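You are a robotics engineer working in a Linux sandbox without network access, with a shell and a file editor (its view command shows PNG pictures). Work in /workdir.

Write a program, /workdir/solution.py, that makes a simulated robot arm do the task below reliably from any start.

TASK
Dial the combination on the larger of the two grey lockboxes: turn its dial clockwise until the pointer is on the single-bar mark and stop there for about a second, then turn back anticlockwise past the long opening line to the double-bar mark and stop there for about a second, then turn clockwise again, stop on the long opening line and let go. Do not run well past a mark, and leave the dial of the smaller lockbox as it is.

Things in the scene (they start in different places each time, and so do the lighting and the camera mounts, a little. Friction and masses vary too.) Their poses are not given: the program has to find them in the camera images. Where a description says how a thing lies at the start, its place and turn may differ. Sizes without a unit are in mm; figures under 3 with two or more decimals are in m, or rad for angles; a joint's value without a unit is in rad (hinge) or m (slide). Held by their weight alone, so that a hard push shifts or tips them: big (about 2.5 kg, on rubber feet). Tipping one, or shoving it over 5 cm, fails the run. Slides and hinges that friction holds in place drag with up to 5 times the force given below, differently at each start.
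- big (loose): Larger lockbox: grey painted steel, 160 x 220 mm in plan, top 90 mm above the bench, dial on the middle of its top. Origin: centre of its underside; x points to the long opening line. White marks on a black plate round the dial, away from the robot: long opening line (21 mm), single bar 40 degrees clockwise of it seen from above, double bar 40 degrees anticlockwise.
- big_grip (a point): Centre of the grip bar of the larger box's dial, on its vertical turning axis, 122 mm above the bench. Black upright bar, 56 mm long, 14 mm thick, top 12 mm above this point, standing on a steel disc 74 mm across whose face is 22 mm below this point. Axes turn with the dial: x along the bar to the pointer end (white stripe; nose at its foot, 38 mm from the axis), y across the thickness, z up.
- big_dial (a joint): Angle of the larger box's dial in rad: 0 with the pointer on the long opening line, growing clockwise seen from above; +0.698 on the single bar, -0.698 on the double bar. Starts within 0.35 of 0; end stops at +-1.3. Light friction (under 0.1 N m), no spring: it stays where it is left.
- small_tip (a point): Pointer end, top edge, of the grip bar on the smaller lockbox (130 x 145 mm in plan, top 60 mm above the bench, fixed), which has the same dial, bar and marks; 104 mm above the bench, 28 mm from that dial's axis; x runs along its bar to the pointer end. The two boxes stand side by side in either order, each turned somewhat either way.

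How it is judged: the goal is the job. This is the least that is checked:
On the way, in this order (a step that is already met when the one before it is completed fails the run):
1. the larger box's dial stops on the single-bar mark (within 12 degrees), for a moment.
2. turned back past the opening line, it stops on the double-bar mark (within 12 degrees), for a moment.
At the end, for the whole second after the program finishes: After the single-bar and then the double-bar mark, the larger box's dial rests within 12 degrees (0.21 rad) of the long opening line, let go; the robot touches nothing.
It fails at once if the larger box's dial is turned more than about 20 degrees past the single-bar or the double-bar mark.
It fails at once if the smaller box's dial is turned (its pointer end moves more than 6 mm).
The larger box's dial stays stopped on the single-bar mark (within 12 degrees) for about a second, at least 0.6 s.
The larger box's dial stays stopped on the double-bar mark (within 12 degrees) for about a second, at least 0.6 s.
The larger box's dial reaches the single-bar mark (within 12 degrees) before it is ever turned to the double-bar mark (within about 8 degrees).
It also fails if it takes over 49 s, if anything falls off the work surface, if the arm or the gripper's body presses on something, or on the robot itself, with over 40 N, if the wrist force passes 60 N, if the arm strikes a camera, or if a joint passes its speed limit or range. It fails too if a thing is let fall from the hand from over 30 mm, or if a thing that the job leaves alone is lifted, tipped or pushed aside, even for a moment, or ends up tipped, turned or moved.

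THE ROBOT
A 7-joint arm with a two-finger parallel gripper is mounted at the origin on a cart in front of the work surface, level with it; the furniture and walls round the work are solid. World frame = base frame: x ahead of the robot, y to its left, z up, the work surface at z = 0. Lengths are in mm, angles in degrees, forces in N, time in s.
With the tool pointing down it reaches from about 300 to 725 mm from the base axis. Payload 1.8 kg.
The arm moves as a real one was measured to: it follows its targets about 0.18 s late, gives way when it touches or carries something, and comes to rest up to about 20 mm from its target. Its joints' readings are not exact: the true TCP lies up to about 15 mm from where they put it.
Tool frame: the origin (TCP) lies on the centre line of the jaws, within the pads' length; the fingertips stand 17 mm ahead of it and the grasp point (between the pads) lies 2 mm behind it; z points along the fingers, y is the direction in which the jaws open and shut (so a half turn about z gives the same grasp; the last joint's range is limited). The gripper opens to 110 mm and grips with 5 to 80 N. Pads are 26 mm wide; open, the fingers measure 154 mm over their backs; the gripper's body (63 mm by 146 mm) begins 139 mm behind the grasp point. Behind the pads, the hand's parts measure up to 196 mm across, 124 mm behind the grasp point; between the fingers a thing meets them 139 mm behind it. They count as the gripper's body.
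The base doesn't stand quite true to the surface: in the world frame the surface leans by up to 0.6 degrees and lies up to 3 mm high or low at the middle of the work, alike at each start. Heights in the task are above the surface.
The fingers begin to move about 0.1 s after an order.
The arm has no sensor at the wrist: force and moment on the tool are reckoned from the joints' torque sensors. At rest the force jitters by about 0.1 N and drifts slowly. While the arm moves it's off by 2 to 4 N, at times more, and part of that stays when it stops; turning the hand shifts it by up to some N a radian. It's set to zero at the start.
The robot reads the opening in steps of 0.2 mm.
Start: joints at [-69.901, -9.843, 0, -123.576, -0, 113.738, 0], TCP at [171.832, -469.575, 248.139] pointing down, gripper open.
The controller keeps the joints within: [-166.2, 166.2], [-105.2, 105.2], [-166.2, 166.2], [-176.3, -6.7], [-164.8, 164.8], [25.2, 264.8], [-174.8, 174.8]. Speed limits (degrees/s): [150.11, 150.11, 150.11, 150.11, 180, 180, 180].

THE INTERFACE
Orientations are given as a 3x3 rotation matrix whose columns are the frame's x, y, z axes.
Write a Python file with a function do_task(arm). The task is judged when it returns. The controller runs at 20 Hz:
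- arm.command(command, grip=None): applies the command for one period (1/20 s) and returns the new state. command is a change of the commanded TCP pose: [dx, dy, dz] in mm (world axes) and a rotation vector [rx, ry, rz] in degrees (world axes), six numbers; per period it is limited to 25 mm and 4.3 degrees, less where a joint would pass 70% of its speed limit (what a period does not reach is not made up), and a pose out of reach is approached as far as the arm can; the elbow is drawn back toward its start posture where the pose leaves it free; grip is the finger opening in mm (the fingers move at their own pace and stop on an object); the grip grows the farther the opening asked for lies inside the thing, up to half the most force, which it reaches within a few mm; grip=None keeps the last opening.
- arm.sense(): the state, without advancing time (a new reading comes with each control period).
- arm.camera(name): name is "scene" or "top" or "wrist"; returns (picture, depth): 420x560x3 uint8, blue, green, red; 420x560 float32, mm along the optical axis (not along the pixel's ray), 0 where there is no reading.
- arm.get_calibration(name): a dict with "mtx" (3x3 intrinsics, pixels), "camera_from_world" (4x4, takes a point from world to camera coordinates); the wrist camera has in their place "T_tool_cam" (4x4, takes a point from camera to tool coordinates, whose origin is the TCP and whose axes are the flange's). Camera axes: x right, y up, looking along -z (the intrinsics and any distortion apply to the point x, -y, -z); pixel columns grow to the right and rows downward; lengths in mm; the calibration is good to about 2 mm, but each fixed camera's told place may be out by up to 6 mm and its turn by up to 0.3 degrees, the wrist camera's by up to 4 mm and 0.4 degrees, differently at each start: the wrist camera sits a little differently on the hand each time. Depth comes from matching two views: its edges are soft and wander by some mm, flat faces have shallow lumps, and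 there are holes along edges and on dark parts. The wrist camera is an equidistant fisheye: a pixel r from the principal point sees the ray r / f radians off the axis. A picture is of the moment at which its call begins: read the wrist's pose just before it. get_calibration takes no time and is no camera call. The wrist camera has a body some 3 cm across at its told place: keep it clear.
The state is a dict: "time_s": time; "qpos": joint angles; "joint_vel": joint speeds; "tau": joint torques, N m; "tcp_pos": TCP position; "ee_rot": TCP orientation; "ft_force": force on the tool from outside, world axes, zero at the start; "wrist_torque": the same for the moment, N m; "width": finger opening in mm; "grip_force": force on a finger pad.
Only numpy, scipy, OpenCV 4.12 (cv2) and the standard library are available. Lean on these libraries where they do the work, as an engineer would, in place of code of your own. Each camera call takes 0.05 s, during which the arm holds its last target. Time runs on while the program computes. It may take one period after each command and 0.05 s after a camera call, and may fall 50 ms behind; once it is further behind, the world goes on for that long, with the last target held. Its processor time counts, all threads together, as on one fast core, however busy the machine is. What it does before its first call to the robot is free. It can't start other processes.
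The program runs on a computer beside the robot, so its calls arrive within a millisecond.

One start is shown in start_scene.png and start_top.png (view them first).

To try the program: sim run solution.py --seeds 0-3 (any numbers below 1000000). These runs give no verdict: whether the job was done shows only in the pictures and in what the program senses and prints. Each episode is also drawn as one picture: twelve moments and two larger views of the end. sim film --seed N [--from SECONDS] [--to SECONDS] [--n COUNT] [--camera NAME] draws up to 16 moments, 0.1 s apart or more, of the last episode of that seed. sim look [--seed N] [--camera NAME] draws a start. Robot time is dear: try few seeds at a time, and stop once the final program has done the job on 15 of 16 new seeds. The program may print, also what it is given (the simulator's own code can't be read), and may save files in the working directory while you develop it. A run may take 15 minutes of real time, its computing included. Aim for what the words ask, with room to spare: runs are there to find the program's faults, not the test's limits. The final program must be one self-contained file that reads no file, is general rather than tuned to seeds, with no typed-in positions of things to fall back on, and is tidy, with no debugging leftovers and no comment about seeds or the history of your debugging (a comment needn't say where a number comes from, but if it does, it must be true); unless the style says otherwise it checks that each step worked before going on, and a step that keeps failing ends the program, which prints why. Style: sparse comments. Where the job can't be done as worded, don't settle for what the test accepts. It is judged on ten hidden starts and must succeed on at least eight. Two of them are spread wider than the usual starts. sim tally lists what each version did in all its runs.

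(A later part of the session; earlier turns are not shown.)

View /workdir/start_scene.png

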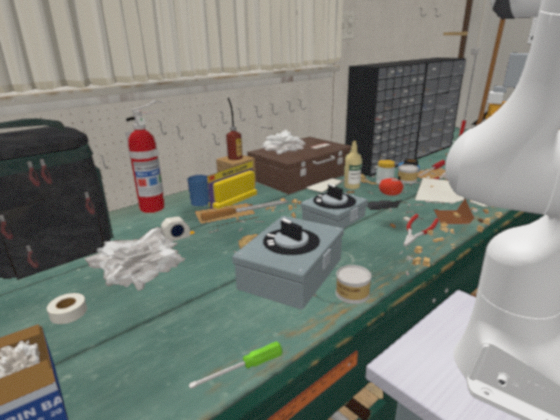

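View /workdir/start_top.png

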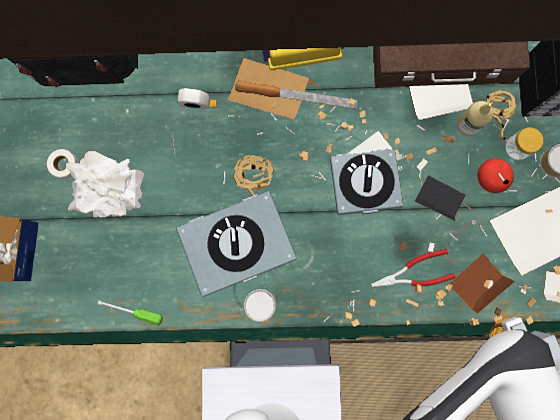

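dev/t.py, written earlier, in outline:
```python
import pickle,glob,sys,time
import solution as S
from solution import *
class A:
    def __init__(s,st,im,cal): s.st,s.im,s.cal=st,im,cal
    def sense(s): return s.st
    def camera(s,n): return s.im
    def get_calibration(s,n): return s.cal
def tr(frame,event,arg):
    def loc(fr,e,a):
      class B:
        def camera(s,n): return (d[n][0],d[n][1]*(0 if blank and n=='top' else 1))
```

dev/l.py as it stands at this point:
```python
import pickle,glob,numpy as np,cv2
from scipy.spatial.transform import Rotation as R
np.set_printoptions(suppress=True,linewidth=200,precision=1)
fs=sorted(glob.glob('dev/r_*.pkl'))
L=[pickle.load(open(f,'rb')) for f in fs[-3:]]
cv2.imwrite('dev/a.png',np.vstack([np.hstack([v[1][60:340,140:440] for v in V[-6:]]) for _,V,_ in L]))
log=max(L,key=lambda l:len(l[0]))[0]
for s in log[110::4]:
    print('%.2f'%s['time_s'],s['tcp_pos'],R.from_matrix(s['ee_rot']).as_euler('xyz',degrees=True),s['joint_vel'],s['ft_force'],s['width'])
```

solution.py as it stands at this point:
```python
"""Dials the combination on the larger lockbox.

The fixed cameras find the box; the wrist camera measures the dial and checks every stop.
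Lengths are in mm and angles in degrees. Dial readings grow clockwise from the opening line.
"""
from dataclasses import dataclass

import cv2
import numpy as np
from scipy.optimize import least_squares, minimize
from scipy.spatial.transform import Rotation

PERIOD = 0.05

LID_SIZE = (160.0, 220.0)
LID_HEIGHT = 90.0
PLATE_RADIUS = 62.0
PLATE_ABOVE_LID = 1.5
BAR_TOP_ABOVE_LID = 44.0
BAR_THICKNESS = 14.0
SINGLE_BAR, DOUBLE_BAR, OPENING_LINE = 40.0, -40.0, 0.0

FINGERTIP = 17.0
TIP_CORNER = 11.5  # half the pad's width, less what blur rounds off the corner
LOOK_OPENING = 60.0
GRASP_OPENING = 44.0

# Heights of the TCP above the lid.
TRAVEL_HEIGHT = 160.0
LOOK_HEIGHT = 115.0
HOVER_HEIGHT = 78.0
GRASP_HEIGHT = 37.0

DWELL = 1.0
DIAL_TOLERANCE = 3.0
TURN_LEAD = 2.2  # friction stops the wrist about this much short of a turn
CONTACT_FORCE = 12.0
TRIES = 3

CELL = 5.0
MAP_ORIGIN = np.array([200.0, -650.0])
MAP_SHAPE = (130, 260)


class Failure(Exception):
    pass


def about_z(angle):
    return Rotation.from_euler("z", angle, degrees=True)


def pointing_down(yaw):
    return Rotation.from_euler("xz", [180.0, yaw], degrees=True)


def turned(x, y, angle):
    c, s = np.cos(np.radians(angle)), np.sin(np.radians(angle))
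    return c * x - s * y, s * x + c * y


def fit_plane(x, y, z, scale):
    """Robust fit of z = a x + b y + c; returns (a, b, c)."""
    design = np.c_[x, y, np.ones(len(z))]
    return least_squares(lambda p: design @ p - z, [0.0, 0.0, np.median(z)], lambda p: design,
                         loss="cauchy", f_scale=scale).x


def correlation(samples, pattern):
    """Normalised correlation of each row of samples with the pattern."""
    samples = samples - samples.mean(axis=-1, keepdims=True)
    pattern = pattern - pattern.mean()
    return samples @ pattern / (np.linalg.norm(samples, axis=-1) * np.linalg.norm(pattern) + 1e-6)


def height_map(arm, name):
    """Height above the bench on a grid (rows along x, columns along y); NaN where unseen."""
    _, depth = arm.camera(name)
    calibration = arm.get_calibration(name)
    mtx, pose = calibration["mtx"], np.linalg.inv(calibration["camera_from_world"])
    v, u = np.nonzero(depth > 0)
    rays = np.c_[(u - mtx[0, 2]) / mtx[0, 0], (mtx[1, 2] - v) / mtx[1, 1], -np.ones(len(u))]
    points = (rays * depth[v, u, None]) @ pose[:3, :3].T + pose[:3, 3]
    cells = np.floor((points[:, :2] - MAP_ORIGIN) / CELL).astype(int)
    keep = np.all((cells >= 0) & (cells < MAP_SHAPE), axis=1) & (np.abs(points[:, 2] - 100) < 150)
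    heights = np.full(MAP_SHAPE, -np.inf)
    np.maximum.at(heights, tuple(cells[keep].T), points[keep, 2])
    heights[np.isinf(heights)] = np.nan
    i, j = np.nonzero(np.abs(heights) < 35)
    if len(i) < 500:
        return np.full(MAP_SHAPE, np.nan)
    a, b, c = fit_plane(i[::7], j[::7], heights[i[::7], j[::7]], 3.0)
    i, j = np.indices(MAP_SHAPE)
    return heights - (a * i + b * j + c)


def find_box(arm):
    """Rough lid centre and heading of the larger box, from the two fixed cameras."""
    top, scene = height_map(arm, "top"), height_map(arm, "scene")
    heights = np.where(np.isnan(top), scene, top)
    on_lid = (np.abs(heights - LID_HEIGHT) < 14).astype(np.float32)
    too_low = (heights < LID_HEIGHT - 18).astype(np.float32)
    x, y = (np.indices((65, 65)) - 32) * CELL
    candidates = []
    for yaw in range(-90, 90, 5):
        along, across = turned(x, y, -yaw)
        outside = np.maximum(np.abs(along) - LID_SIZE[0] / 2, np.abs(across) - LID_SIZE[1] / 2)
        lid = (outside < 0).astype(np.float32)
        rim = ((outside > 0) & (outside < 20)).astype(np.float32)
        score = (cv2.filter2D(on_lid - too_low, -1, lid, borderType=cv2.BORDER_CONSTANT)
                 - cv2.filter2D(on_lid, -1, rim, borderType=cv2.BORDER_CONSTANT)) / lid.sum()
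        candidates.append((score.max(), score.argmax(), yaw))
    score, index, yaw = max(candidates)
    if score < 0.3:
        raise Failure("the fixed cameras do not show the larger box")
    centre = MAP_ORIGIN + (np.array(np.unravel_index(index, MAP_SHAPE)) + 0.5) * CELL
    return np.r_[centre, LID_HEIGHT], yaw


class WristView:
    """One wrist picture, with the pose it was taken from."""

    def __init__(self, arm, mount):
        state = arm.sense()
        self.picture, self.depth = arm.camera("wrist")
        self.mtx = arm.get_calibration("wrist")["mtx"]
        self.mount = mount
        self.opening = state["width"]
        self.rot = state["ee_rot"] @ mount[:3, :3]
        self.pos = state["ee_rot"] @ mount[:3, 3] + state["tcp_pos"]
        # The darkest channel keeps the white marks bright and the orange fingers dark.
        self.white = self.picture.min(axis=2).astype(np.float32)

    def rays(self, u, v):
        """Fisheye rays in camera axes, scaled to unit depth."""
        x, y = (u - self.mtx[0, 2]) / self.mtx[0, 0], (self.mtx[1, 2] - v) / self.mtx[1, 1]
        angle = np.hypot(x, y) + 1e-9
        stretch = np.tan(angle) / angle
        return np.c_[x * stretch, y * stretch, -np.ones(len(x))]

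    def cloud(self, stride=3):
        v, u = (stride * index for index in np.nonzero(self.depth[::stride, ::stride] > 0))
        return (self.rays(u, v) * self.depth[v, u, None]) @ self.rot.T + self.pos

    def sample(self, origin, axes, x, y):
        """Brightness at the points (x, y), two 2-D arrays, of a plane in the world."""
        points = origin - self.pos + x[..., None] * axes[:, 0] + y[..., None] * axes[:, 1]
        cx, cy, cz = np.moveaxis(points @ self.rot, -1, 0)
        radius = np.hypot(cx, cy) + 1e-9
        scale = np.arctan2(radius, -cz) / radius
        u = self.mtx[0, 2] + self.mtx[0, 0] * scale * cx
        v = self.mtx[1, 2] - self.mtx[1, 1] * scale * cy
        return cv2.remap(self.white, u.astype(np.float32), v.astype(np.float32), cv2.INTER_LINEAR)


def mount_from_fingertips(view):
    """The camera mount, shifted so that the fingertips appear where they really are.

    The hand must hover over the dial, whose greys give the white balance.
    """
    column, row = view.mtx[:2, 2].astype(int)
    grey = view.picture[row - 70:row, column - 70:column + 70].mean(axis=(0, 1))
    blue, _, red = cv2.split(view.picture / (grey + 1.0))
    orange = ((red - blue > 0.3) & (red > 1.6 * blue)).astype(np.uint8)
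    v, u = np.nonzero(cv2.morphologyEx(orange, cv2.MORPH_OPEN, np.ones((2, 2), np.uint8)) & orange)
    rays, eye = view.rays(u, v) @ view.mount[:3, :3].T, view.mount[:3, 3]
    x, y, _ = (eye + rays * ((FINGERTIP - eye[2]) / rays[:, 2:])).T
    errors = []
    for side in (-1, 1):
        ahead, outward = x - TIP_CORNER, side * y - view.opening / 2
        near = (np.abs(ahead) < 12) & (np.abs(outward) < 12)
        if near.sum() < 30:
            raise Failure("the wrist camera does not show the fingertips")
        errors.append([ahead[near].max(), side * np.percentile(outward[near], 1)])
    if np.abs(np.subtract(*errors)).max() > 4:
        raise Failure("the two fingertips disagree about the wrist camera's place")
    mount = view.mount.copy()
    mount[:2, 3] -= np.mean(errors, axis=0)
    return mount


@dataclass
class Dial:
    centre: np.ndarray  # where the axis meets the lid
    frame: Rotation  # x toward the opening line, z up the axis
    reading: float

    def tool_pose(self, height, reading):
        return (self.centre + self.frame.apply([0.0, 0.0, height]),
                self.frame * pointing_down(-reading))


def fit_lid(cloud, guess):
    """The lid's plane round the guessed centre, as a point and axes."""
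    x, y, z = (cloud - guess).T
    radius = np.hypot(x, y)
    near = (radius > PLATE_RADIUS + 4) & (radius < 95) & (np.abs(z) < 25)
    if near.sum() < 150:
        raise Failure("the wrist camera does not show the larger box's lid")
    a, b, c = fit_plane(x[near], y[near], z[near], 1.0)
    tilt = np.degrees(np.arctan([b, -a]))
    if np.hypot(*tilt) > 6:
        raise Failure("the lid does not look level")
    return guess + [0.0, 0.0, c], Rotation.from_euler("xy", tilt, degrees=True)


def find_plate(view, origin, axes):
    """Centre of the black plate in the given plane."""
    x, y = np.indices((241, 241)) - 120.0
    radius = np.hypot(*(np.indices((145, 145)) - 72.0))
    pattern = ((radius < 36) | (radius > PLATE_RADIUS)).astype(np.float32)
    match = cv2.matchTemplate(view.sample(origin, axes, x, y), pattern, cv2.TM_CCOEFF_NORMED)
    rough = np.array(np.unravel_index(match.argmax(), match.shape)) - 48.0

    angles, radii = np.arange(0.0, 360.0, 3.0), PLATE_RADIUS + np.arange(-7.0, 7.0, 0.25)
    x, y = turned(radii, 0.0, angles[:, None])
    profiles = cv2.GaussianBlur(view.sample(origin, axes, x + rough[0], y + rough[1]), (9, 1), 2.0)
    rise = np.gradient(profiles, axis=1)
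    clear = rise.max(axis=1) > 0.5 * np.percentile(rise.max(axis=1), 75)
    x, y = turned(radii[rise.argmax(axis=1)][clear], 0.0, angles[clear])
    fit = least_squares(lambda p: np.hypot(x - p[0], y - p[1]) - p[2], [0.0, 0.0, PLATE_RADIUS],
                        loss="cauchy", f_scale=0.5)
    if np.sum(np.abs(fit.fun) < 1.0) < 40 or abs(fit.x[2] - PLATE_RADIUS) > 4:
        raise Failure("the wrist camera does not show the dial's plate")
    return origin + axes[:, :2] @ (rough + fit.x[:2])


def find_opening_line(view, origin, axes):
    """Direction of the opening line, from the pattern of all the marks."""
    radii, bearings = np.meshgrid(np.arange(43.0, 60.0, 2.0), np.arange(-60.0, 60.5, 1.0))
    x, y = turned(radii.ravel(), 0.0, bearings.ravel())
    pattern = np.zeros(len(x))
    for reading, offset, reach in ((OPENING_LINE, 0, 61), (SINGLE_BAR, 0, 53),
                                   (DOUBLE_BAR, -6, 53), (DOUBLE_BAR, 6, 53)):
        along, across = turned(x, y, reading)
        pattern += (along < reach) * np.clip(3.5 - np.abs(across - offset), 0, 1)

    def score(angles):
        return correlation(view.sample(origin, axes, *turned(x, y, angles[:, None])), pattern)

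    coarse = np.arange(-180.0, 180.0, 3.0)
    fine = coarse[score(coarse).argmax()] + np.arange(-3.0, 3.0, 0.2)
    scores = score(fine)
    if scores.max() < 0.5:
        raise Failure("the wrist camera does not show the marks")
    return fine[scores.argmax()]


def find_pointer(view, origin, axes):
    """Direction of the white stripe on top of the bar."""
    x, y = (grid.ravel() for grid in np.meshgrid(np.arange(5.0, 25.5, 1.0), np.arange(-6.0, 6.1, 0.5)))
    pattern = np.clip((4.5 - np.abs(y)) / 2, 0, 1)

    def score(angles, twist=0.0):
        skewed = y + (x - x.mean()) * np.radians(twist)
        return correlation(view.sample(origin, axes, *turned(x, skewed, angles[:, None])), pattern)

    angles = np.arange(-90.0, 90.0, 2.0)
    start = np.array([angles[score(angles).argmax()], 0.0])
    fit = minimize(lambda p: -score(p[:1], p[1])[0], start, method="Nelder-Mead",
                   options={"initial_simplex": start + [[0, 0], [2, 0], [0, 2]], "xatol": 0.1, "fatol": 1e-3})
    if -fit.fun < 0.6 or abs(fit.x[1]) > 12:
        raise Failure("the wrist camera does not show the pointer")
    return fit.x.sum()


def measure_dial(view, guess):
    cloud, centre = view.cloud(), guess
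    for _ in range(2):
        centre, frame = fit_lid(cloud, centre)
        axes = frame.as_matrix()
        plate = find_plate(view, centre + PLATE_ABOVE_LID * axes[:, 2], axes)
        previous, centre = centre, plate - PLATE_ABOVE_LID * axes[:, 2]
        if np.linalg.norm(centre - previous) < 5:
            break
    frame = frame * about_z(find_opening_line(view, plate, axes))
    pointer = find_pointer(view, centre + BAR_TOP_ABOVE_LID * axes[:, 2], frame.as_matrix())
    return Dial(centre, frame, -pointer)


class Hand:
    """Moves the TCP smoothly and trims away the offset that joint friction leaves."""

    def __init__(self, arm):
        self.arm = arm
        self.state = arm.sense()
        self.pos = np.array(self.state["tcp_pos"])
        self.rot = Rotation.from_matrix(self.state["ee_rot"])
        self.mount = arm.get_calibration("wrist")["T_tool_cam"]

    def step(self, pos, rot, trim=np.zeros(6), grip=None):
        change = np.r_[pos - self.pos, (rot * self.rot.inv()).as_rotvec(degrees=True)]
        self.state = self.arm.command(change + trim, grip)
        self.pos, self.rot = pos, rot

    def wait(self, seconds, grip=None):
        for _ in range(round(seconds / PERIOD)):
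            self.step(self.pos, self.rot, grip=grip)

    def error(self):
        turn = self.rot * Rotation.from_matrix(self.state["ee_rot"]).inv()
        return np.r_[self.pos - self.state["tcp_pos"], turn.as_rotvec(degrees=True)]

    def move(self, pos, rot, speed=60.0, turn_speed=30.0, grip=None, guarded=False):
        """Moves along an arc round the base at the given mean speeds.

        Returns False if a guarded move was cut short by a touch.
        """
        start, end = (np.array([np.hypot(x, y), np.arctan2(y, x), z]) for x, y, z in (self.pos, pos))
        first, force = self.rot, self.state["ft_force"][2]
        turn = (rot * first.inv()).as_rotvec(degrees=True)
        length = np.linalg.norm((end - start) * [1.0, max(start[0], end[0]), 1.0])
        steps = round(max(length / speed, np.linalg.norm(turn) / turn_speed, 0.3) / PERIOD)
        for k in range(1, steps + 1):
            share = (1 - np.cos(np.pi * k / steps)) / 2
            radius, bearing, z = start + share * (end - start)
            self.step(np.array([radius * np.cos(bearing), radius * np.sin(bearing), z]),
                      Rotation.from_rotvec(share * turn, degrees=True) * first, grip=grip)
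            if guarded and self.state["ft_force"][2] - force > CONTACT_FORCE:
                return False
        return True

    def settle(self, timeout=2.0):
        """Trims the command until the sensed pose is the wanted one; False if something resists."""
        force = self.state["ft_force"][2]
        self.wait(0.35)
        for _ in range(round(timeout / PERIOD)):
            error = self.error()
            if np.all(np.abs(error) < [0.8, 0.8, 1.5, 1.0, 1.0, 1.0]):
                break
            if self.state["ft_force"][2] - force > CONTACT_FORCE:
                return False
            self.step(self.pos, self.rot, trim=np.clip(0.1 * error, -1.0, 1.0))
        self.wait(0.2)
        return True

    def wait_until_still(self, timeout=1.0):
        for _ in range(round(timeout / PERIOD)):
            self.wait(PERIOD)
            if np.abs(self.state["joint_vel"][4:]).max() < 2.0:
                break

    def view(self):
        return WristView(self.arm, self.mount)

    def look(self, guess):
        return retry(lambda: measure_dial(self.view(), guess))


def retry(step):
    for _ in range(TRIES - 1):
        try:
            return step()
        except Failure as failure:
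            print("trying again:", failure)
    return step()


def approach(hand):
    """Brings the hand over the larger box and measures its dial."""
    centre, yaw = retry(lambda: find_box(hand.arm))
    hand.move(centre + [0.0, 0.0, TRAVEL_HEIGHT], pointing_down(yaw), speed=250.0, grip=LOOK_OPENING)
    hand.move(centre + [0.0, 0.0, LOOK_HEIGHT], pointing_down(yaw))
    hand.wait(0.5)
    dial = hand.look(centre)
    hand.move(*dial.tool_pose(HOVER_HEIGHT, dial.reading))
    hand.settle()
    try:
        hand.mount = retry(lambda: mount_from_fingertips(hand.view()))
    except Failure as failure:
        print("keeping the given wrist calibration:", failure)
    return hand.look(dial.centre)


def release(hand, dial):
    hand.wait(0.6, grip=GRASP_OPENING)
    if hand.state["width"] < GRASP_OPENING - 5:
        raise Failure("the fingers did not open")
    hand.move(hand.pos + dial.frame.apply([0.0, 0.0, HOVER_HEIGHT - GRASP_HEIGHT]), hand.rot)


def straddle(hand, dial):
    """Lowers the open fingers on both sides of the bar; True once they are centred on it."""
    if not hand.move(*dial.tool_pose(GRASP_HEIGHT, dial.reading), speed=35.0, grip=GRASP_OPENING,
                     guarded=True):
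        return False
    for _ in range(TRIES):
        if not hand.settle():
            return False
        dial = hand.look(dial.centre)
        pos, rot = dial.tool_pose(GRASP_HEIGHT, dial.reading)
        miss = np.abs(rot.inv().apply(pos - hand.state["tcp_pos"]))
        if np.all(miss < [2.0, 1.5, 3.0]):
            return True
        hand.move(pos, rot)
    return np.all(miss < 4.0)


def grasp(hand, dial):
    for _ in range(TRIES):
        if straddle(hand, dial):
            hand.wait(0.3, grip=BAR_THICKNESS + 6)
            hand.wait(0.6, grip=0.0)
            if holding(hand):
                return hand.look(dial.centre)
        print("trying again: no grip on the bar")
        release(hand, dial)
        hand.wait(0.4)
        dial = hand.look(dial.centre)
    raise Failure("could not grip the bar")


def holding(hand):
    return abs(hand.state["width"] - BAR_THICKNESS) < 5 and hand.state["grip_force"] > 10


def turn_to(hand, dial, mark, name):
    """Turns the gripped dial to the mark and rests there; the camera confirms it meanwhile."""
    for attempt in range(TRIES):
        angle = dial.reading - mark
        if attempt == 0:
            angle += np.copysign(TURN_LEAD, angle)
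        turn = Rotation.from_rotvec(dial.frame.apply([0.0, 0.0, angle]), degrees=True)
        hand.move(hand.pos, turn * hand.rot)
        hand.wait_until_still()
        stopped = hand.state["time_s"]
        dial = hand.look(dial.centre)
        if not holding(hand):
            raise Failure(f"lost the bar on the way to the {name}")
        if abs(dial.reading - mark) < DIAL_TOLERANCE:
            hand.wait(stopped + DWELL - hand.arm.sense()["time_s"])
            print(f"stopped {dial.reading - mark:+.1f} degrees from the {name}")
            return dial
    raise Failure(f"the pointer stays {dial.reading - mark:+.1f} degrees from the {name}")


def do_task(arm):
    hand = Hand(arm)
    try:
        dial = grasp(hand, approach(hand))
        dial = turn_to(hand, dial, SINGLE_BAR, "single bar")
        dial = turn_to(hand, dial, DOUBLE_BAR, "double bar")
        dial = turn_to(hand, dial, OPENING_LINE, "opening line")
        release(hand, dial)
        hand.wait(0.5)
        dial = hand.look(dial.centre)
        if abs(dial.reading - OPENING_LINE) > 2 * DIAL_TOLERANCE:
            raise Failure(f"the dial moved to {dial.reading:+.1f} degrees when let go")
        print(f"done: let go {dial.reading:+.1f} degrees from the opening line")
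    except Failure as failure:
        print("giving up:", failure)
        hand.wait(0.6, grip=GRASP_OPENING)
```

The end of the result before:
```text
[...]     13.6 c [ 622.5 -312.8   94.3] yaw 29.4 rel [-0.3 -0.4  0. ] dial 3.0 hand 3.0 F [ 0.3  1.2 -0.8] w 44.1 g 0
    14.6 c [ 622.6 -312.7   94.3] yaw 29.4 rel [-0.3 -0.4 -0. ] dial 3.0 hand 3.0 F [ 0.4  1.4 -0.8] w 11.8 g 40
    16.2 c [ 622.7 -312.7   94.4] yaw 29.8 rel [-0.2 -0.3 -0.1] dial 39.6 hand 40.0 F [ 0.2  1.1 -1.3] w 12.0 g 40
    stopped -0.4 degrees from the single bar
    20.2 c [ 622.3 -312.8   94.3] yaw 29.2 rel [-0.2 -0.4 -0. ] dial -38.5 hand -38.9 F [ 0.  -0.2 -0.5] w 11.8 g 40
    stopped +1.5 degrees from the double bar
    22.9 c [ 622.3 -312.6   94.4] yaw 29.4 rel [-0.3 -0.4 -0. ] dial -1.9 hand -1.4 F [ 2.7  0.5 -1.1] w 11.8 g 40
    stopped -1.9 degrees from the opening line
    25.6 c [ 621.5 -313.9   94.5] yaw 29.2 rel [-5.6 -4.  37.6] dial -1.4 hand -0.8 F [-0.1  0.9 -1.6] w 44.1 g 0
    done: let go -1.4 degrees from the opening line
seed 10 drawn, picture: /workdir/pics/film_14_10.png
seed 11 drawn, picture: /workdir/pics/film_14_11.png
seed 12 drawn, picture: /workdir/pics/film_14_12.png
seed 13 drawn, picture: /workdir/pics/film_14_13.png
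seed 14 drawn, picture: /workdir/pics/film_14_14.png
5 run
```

```bash
cd /workdir; python3 - <<'E'
import pickle,glob,numpy as np
for f in sorted(glob.glob('dev/r_*.pkl')):
    L=[s for s in pickle.load(open(f,'rb'))[0] if s['grip_force']>10]
    t=np.array([s['time_s'] for s in L]);y=np.degrees([np.arctan2(s['ee_rot'][1,0],s['ee_rot'][0,0]) for s in L]);w=abs(np.gradient(y,t))
    print([round(np.ptp(t[(abs(y-e)<3)&(w<lim)]),2) for lim in (1,3) for e in (y.min(),y.max())])
s=open('solution.py').read()
s=s.replace("LOOK_OPENING = 60.0\nGRASP_OPENING = 44.0\n","APPROACH_OPENING = 60.0\nRELEASE_OPENING = 80.0  # wide, because the hand drifts sideways as it starts to rise\n")
s=s.replace("speed=250.0, grip=LOOK_OPENING)","speed=250.0,\n              grip=APPROACH_OPENING)")
s=s.replace("speed=35.0, grip=GRASP_OPENING","speed=35.0, grip=APPROACH_OPENING").replace("GRASP_OPENING","RELEASE_OPENING")
s=s.replace("hand.wait(0.3, grip=BAR_THICKNESS + 6)","hand.wait(0.5, grip=BAR_THICKNESS + 6)").replace("hand.wait(0.6, grip=RELEASE_OPENING)","hand.wait(0.8, grip=RELEASE_OPENING)")
open('solution.py','w').write(s)
E
sim run solution.py --seeds 100-107
```

```text
[np.float64(1.2), np.float64(1.1), np.float64(1.4), np.float64(1.25)]
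[np.float64(1.15), np.float64(1.1), np.float64(1.4), np.float64(1.25)]
[np.float64(1.25), np.float64(1.1), np.float64(1.4), np.float64(1.25)]
[np.float64(1.2), np.float64(1.1), np.float64(1.4), np.float64(1.25)]
[np.float64(1.25), np.float64(1.05), np.float64(1.4), np.float64(1.3)]
seed 100: ran (24.41 s, 0.46 s of it while the program computed)
  peaks (forces smoothed over 0.04 s; joint_speed as a share of its limit): {'wrist_N': 5.42, 'joint_speed': 0.26}
  printed:
    stopped +0.3 degrees from the single bar
    stopped +0.7 degrees from the double bar
    stopped -1.0 degrees from the opening line
    done: let go -0.6 degrees from the opening line
seed 101: ran (28.47 s, 0.42 s of it while the program computed)
  peaks (forces smoothed over 0.04 s; joint_speed as a share of its limit): {'wrist_N': 5.17, 'joint_speed': 0.26}
  printed:
    stopped +1.4 degrees from the single bar
    stopped +0.8 degrees from the double bar
    stopped -1.2 degrees from the opening line
    done: let go -0.6 degrees from the opening line
seed 102: ran (28.93 s, 0.38 s of it while the program computed)
  peaks (forces smoothed over 0.04 s; joint_speed as a share of its limit): {'wrist_N': 2.78, 'joint_speed': 0.26}
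  printed:
    stopped +0.1 degrees from the single bar
    stopped +2.1 degrees from the double bar
    stopped -2.1 degrees from the opening line
    done: let go -2.2 degrees from the opening line
seed 103: ran (22.43 s, 0.33 s of it while the program computed)
  peaks (forces smoothed over 0.04 s; joint_speed as a share of its limit): {'wrist_N': 7.94, 'joint_speed': 0.26}
  printed:
    stopped -0.6 degrees from the single bar
    stopped +1.9 degrees from the double bar
    stopped -2.3 degrees from the opening line
    done: let go -1.6 degrees from the opening line
seed 104: ran (25.35 s, 0.55 s of it while the program computed)
  peaks (forces smoothed over 0.04 s; joint_speed as a share of its limit): {'wrist_N': 3.11, 'joint_speed': 0.26}
  printed:
    stopped +0.1 degrees from the single bar
    stopped +0.5 degrees from the double bar
    stopped -0.7 degrees from the opening line
    done: let go -0.6 degrees from the opening line
seed 105: ran (26.89 s, 0.44 s of it while the program computed)
  peaks (forces smoothed over 0.04 s; joint_speed as a share of its limit): {'wrist_N': 7.33, 'joint_speed': 0.26}
  printed:
    stopped +1.0 degrees from the single bar
    stopped +0.5 degrees from the double bar
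    stopped -0.5 degrees from the opening line
    done: let go -0.5 degrees from the opening line
seed 106: ran (27.57 s, 0.32 s of it while the program computed)
  peaks (forces smoothed over 0.04 s; joint_speed as a share of its limit): {'wrist_N': 2.82, 'joint_speed': 0.25}
  printed:
    stopped -0.1 degrees from the single bar
    stopped +1.1 degrees from the double bar
    stopped -1.4 degrees from the opening line
    done: let go -1.0 degrees from the opening line
seed 107: ran (22.63 s, 0.43 s of it while the program computed)
  peaks (forces smoothed over 0.04 s; joint_speed as a share of its limit): {'wrist_N': 7.97, 'joint_speed': 0.26}
  printed:
    stopped +1.1 degrees from the single bar
    stopped +0.3 degrees from the double bar
    stopped -0.7 degrees from the opening line
    done: let go -0.2 degrees from the opening line
seed 100 drawn, picture: /workdir/pics/film_22_100.png
seed 101 drawn, picture: /workdir/pics/film_22_101.png
seed 102 drawn, picture: /workdir/pics/film_22_102.png
seed 103 drawn, picture: /workdir/pics/film_22_103.png
seed 104 drawn, picture: /workdir/pics/film_22_104.png
seed 105 drawn, picture: /workdir/pics/film_22_105.png
seed 106 drawn, picture: /workdir/pics/film_22_106.png
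seed 107 drawn, picture: /workdir/pics/film_22_107.png
8 run
```

```bash
cd /workdir; sim run solution.py --seeds 108-115; python3 - <<'E'
import cv2,glob,numpy as np
ims=[cv2.resize(cv2.imread(glob.glob(f'pics/film_*_{s}.png')[0])[675:],None,fx=.5,fy=.5,interpolation=cv2.INTER_AREA) for s in range(100,116)]
ims+=[ims[0]*0]*2
cv2.imwrite('dev/a.png',np.vstack([np.hstack(ims[i:i+3]) for i in range(0,18,3)]))
E
sim film --seed 102 --from 14 --to 28.5 --n 16 --camera wrist; sim tally
```

View /workdir/dev/a.png

```text
seed 108: ran (22.67 s, 0.38 s of it while the program computed)
  peaks (forces smoothed over 0.04 s; joint_speed as a share of its limit): {'wrist_N': 7.03, 'joint_speed': 0.26}
  printed:
    stopped +2.1 degrees from the single bar
    stopped -0.3 degrees from the double bar
    stopped +0.1 degrees from the opening line
    done: let go +0.3 degrees from the opening line
seed 109: ran (21.53 s, 0.43 s of it while the program computed)
  peaks (forces smoothed over 0.04 s; joint_speed as a share of its limit): {'wrist_N': 6.56, 'joint_speed': 0.26}
  printed:
    stopped +1.8 degrees from the single bar
    stopped -0.3 degrees from the double bar
    stopped +0.1 degrees from the opening line
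    done: let go -0.1 degrees from the opening line
seed 110: ran (22.25 s, 0.4 s of it while the program computed)
  peaks (forces smoothed over 0.04 s; joint_speed as a share of its limit): {'wrist_N': 9.35, 'joint_speed': 0.26}
  printed:
    stopped +0.8 degrees from the single bar
    stopped -0.2 degrees from the double bar
    stopped -0.2 degrees from the opening line
    done: let go -0.4 degrees from the opening line
seed 111: ran (27.99 s, 0.34 s of it while the program computed)
  peaks (forces smoothed over 0.04 s; joint_speed as a share of its limit): {'wrist_N': 2.93, 'joint_speed': 0.25}
  printed:
    stopped -1.4 degrees from the single bar
    stopped +2.6 degrees from the double bar
    stopped -2.4 degrees from the opening line
    done: let go -2.2 degrees from the opening line
seed 112: ran (28.17 s, 0.32 s of it while the program computed)
  peaks (forces smoothed over 0.04 s; joint_speed as a share of its limit): {'wrist_N': 2.86, 'joint_speed': 0.26}
  printed:
    stopped -1.0 degrees from the single bar
    stopped +2.4 degrees from the double bar
    stopped -2.8 degrees from the opening line
    done: let go -2.2 degrees from the opening line
seed 113: ran (25.03 s, 0.33 s of it while the program computed)
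  peaks (forces smoothed over 0.04 s; joint_speed as a share of its limit): {'wrist_N': 2.48, 'joint_speed': 0.26}
  printed:
    stopped +1.6 degrees from the single bar
    stopped +0.6 degrees from the double bar
    stopped -0.9 degrees from the opening line
    done: let go -0.7 degrees from the opening line
seed 114: ran (27.45 s, 0.35 s of it while the program computed)
  peaks (forces smoothed over 0.04 s; joint_speed as a share of its limit): {'wrist_N': 4.22, 'joint_speed': 0.25}
  printed:
    stopped -0.7 degrees from the single bar
    stopped +2.2 degrees from the double bar
    stopped -2.1 degrees from the opening line
    done: let go -2.1 degrees from the opening line
seed 115: ran (22.32 s, 0.33 s of it while the program computed)
  peaks (forces smoothed over 0.04 s; joint_speed as a share of its limit): {'wrist_N': 9.96, 'joint_speed': 0.26}
  printed:
    stopped +0.1 degrees from the single bar
    stopped -0.1 degrees from the double bar
    stopped -0.3 degrees from the opening line
    done: let go -0.3 degrees from the opening line
seed 108 drawn, picture: /workdir/pics/film_30_108.png
seed 109 drawn, picture: /workdir/pics/film_30_109.png
seed 110 drawn, picture: /workdir/pics/film_30_110.png
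seed 111 drawn, picture: /workdir/pics/film_30_111.png
seed 112 drawn, picture: /workdir/pics/film_30_112.png
seed 113 drawn, picture: /workdir/pics/film_30_113.png
seed 114 drawn, picture: /workdir/pics/film_30_114.png
seed 115 drawn, picture: /workdir/pics/film_30_115.png
8 run
picture: /workdir/pics/part_0_102.png
version 1, probe.py: 4 runs, on seeds 0-3; peak wrist force 0 N, highest fall 0 mm, largest shift of a thing to be left alone 0 mm
version 2, probe.py: 2 runs, on seeds 0-1; peak wrist force 3 N, highest fall 0 mm, largest shift of a thing to be left alone 0 mm
version 3, trial.py: 3 runs, on seeds 0-2; peak wrist force 8 N, highest fall 0 mm, largest shift of a thing to be left alone 0 mm
version 4, trial.py: 5 runs, on seeds 10-14; peak wrist force 9 N, highest fall 0 mm, largest shift of a thing to be left alone 0 mm
version 5, solution.py as it stands: 16 runs, on seeds 100-115; peak wrist force 10 N, highest fall 0 mm, largest shift of a thing to be left alone 0 mm
```

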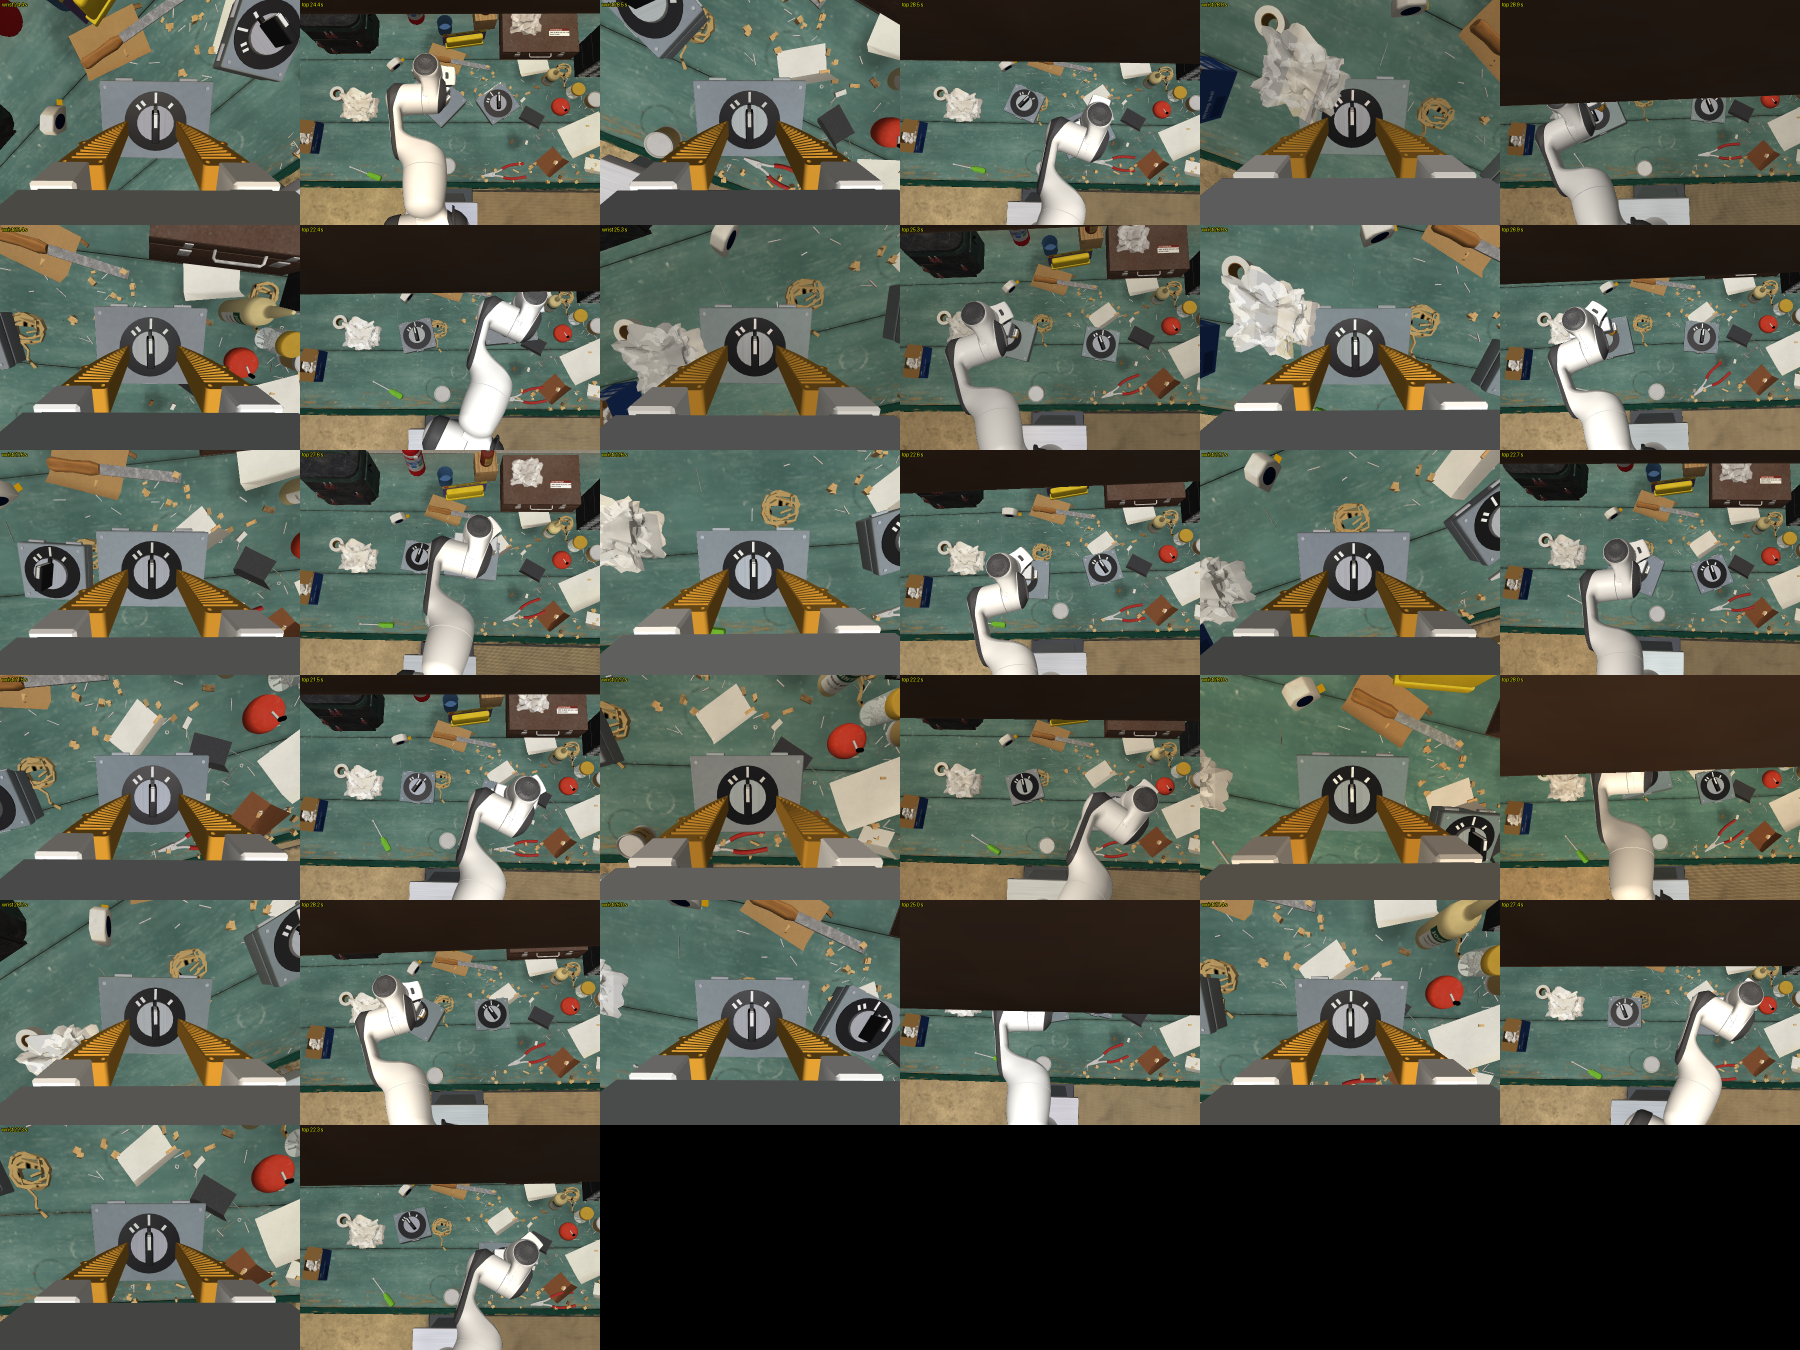

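View /workdir/pics/part_0_102.png

```bash
cd /workdir; rm -f trial.py probe.py; sed -n '1,48p;/^def approach/,$p' solution.py
```

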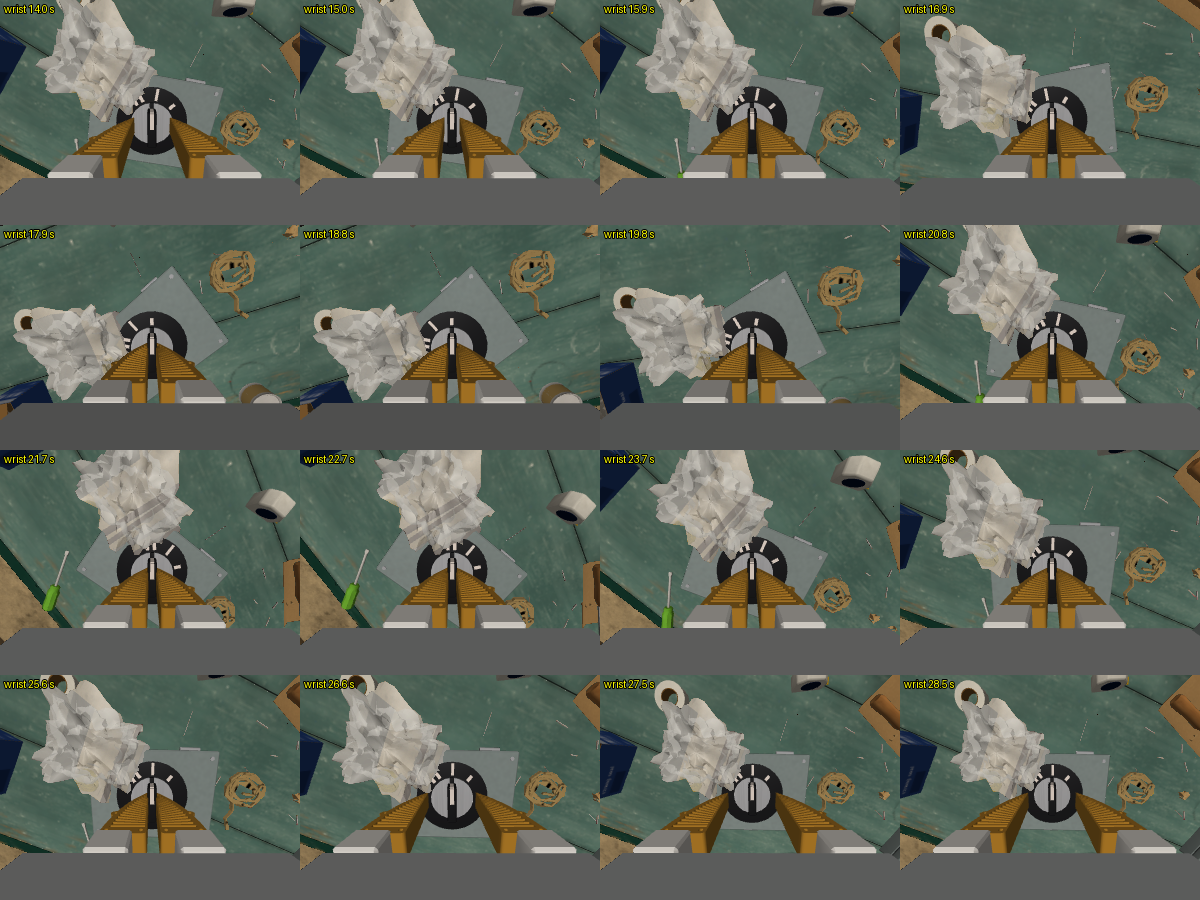

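```text
"""Dials the combination on the larger lockbox.

The fixed cameras find the box; the wrist camera measures the dial and checks every stop.
Lengths are in mm and angles in degrees. Dial readings grow clockwise from the opening line.
"""
from dataclasses import dataclass

import cv2
import numpy as np
from scipy.optimize import least_squares, minimize
from scipy.spatial.transform import Rotation

PERIOD = 0.05

LID_SIZE = (160.0, 220.0)
LID_HEIGHT = 90.0
PLATE_RADIUS = 62.0
PLATE_ABOVE_LID = 1.5
BAR_TOP_ABOVE_LID = 44.0
BAR_THICKNESS = 14.0
SINGLE_BAR, DOUBLE_BAR, OPENING_LINE = 40.0, -40.0, 0.0

FINGERTIP = 17.0
TIP_CORNER = 11.5  # half the pad's width, less what blur rounds off the corner
APPROACH_OPENING = 60.0
RELEASE_OPENING = 80.0  # wide, because the hand drifts sideways as it starts to rise

# Heights of the TCP above the lid.
TRAVEL_HEIGHT = 160.0
LOOK_HEIGHT = 115.0
HOVER_HEIGHT = 78.0
GRASP_HEIGHT = 37.0

DWELL = 1.0
DIAL_TOLERANCE = 3.0
TURN_LEAD = 2.2  # friction stops the wrist about this much short of a turn
CONTACT_FORCE = 12.0
TRIES = 3

CELL = 5.0
MAP_ORIGIN = np.array([200.0, -650.0])
MAP_SHAPE = (130, 260)


class Failure(Exception):
    pass


def approach(hand):
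    """Brings the hand over the larger box and measures its dial."""
    centre, yaw = retry(lambda: find_box(hand.arm))
    hand.move(centre + [0.0, 0.0, TRAVEL_HEIGHT], pointing_down(yaw), speed=250.0,
              grip=APPROACH_OPENING)
    hand.move(centre + [0.0, 0.0, LOOK_HEIGHT], pointing_down(yaw))
    hand.wait(0.5)
    dial = hand.look(centre)
    hand.move(*dial.tool_pose(HOVER_HEIGHT, dial.reading))
    hand.settle()
    try:
        hand.mount = retry(lambda: mount_from_fingertips(hand.view()))
    except Failure as failure:
        print("keeping the given wrist calibration:", failure)
    return hand.look(dial.centre)


def release(hand, dial):
    hand.wait(0.8, grip=RELEASE_OPENING)
    if hand.state["width"] < RELEASE_OPENING - 5:
        raise Failure("the fingers did not open")
    hand.move(hand.pos + dial.frame.apply([0.0, 0.0, HOVER_HEIGHT - GRASP_HEIGHT]), hand.rot)


def straddle(hand, dial):
    """Lowers the open fingers on both sides of the bar; True once they are centred on it."""
    if not hand.move(*dial.tool_pose(GRASP_HEIGHT, dial.reading), speed=35.0, grip=APPROACH_OPENING,
                     guarded=True):
        return False
    for _ in range(TRIES):
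        if not hand.settle():
            return False
        dial = hand.look(dial.centre)
        pos, rot = dial.tool_pose(GRASP_HEIGHT, dial.reading)
        miss = np.abs(rot.inv().apply(pos - hand.state["tcp_pos"]))
        if np.all(miss < [2.0, 1.5, 3.0]):
            return True
        hand.move(pos, rot)
    return np.all(miss < 4.0)


def grasp(hand, dial):
    for _ in range(TRIES):
        if straddle(hand, dial):
            hand.wait(0.5, grip=BAR_THICKNESS + 6)
            hand.wait(0.6, grip=0.0)
            if holding(hand):
                return hand.look(dial.centre)
        print("trying again: no grip on the bar")
        release(hand, dial)
        hand.wait(0.4)
        dial = hand.look(dial.centre)
    raise Failure("could not grip the bar")


def holding(hand):
    return abs(hand.state["width"] - BAR_THICKNESS) < 5 and hand.state["grip_force"] > 10


def turn_to(hand, dial, mark, name):
    """Turns the gripped dial to the mark and rests there; the camera confirms it meanwhile."""
    for attempt in range(TRIES):
        angle = dial.reading - mark
        if attempt == 0:
            angle += np.copysign(TURN_LEAD, angle)
        turn = Rotation.from_rotvec(dial.frame.apply([0.0, 0.0, angle]), degrees=True)
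        hand.move(hand.pos, turn * hand.rot)
        hand.wait_until_still()
        stopped = hand.state["time_s"]
        dial = hand.look(dial.centre)
        if not holding(hand):
            raise Failure(f"lost the bar on the way to the {name}")
        if abs(dial.reading - mark) < DIAL_TOLERANCE:
            hand.wait(stopped + DWELL - hand.arm.sense()["time_s"])
            print(f"stopped {dial.reading - mark:+.1f} degrees from the {name}")
            return dial
    raise Failure(f"the pointer stays {dial.reading - mark:+.1f} degrees from the {name}")


def do_task(arm):
    hand = Hand(arm)
    try:
        dial = grasp(hand, approach(hand))
        dial = turn_to(hand, dial, SINGLE_BAR, "single bar")
        dial = turn_to(hand, dial, DOUBLE_BAR, "double bar")
        dial = turn_to(hand, dial, OPENING_LINE, "opening line")
        release(hand, dial)
        hand.wait(0.5)
        dial = hand.look(dial.centre)
        if abs(dial.reading - OPENING_LINE) > 2 * DIAL_TOLERANCE:
            raise Failure(f"the dial moved to {dial.reading:+.1f} degrees when let go")
        print(f"done: let go {dial.reading:+.1f} degrees from the opening line")
    except Failure as failure:
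        print("giving up:", failure)
        hand.wait(0.8, grip=RELEASE_OPENING)
```

```bash
cd /workdir; cat > dev/o.py <<'E'
import sys;sys.path.insert(0,'dev')
from t import *
from collections import Counter
rng=np.random.default_rng(0);v,u=np.mgrid[:420,:560]
R=[pickle.load(open(f,'rb')) for f in sorted(glob.glob('dev/r_*.pkl'))]
for reach in (50,42,34,26):
    c=Counter()
    for L,V,cal in R:
        for s,im,dp,m,g in (V[0],V[-4],V[-3]):
            w=WristView(A(s,(im,dp),cal),m);d0=measure_dial(w,g)
            r=w.rays(u.ravel(),v.ravel())@w.rot.T;P=d0.frame.inv().apply(w.pos+r*((d0.centre[2]-w.pos[2])/r[:,2:])-d0.centre)
            for b in (20,45,80):
                k=(np.hypot(*(P[:,:2]-np.array(turned(reach+80,0,b))).T)<80).reshape(420,560)
                i2=im.copy();i2[k]=np.clip(175+150*cv2.GaussianBlur(rng.normal(0,1,k.shape),(0,0),2),0,255)[k][:,None];d2=np.where(k,dp-35,dp)
                try: e=abs(measure_dial(WristView(A(s,(i2,d2),cal),m),g).reading-d0.reading);c['ok' if e<3 else 'WRONG']+=1
                except Failure as e: c[str(e)[-12:]]+=1
    print(reach,dict(c))
E
python3 dev/o.py
```

```text
50 {'ok': 45}
42 {'ok': 39, 'ow the marks': 6}
34 {'ow the marks': 19, 'ok': 17, "dial's plate": 9}
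26 {'ow the marks': 18, 'ok': 10, "dial's plate": 17}
```

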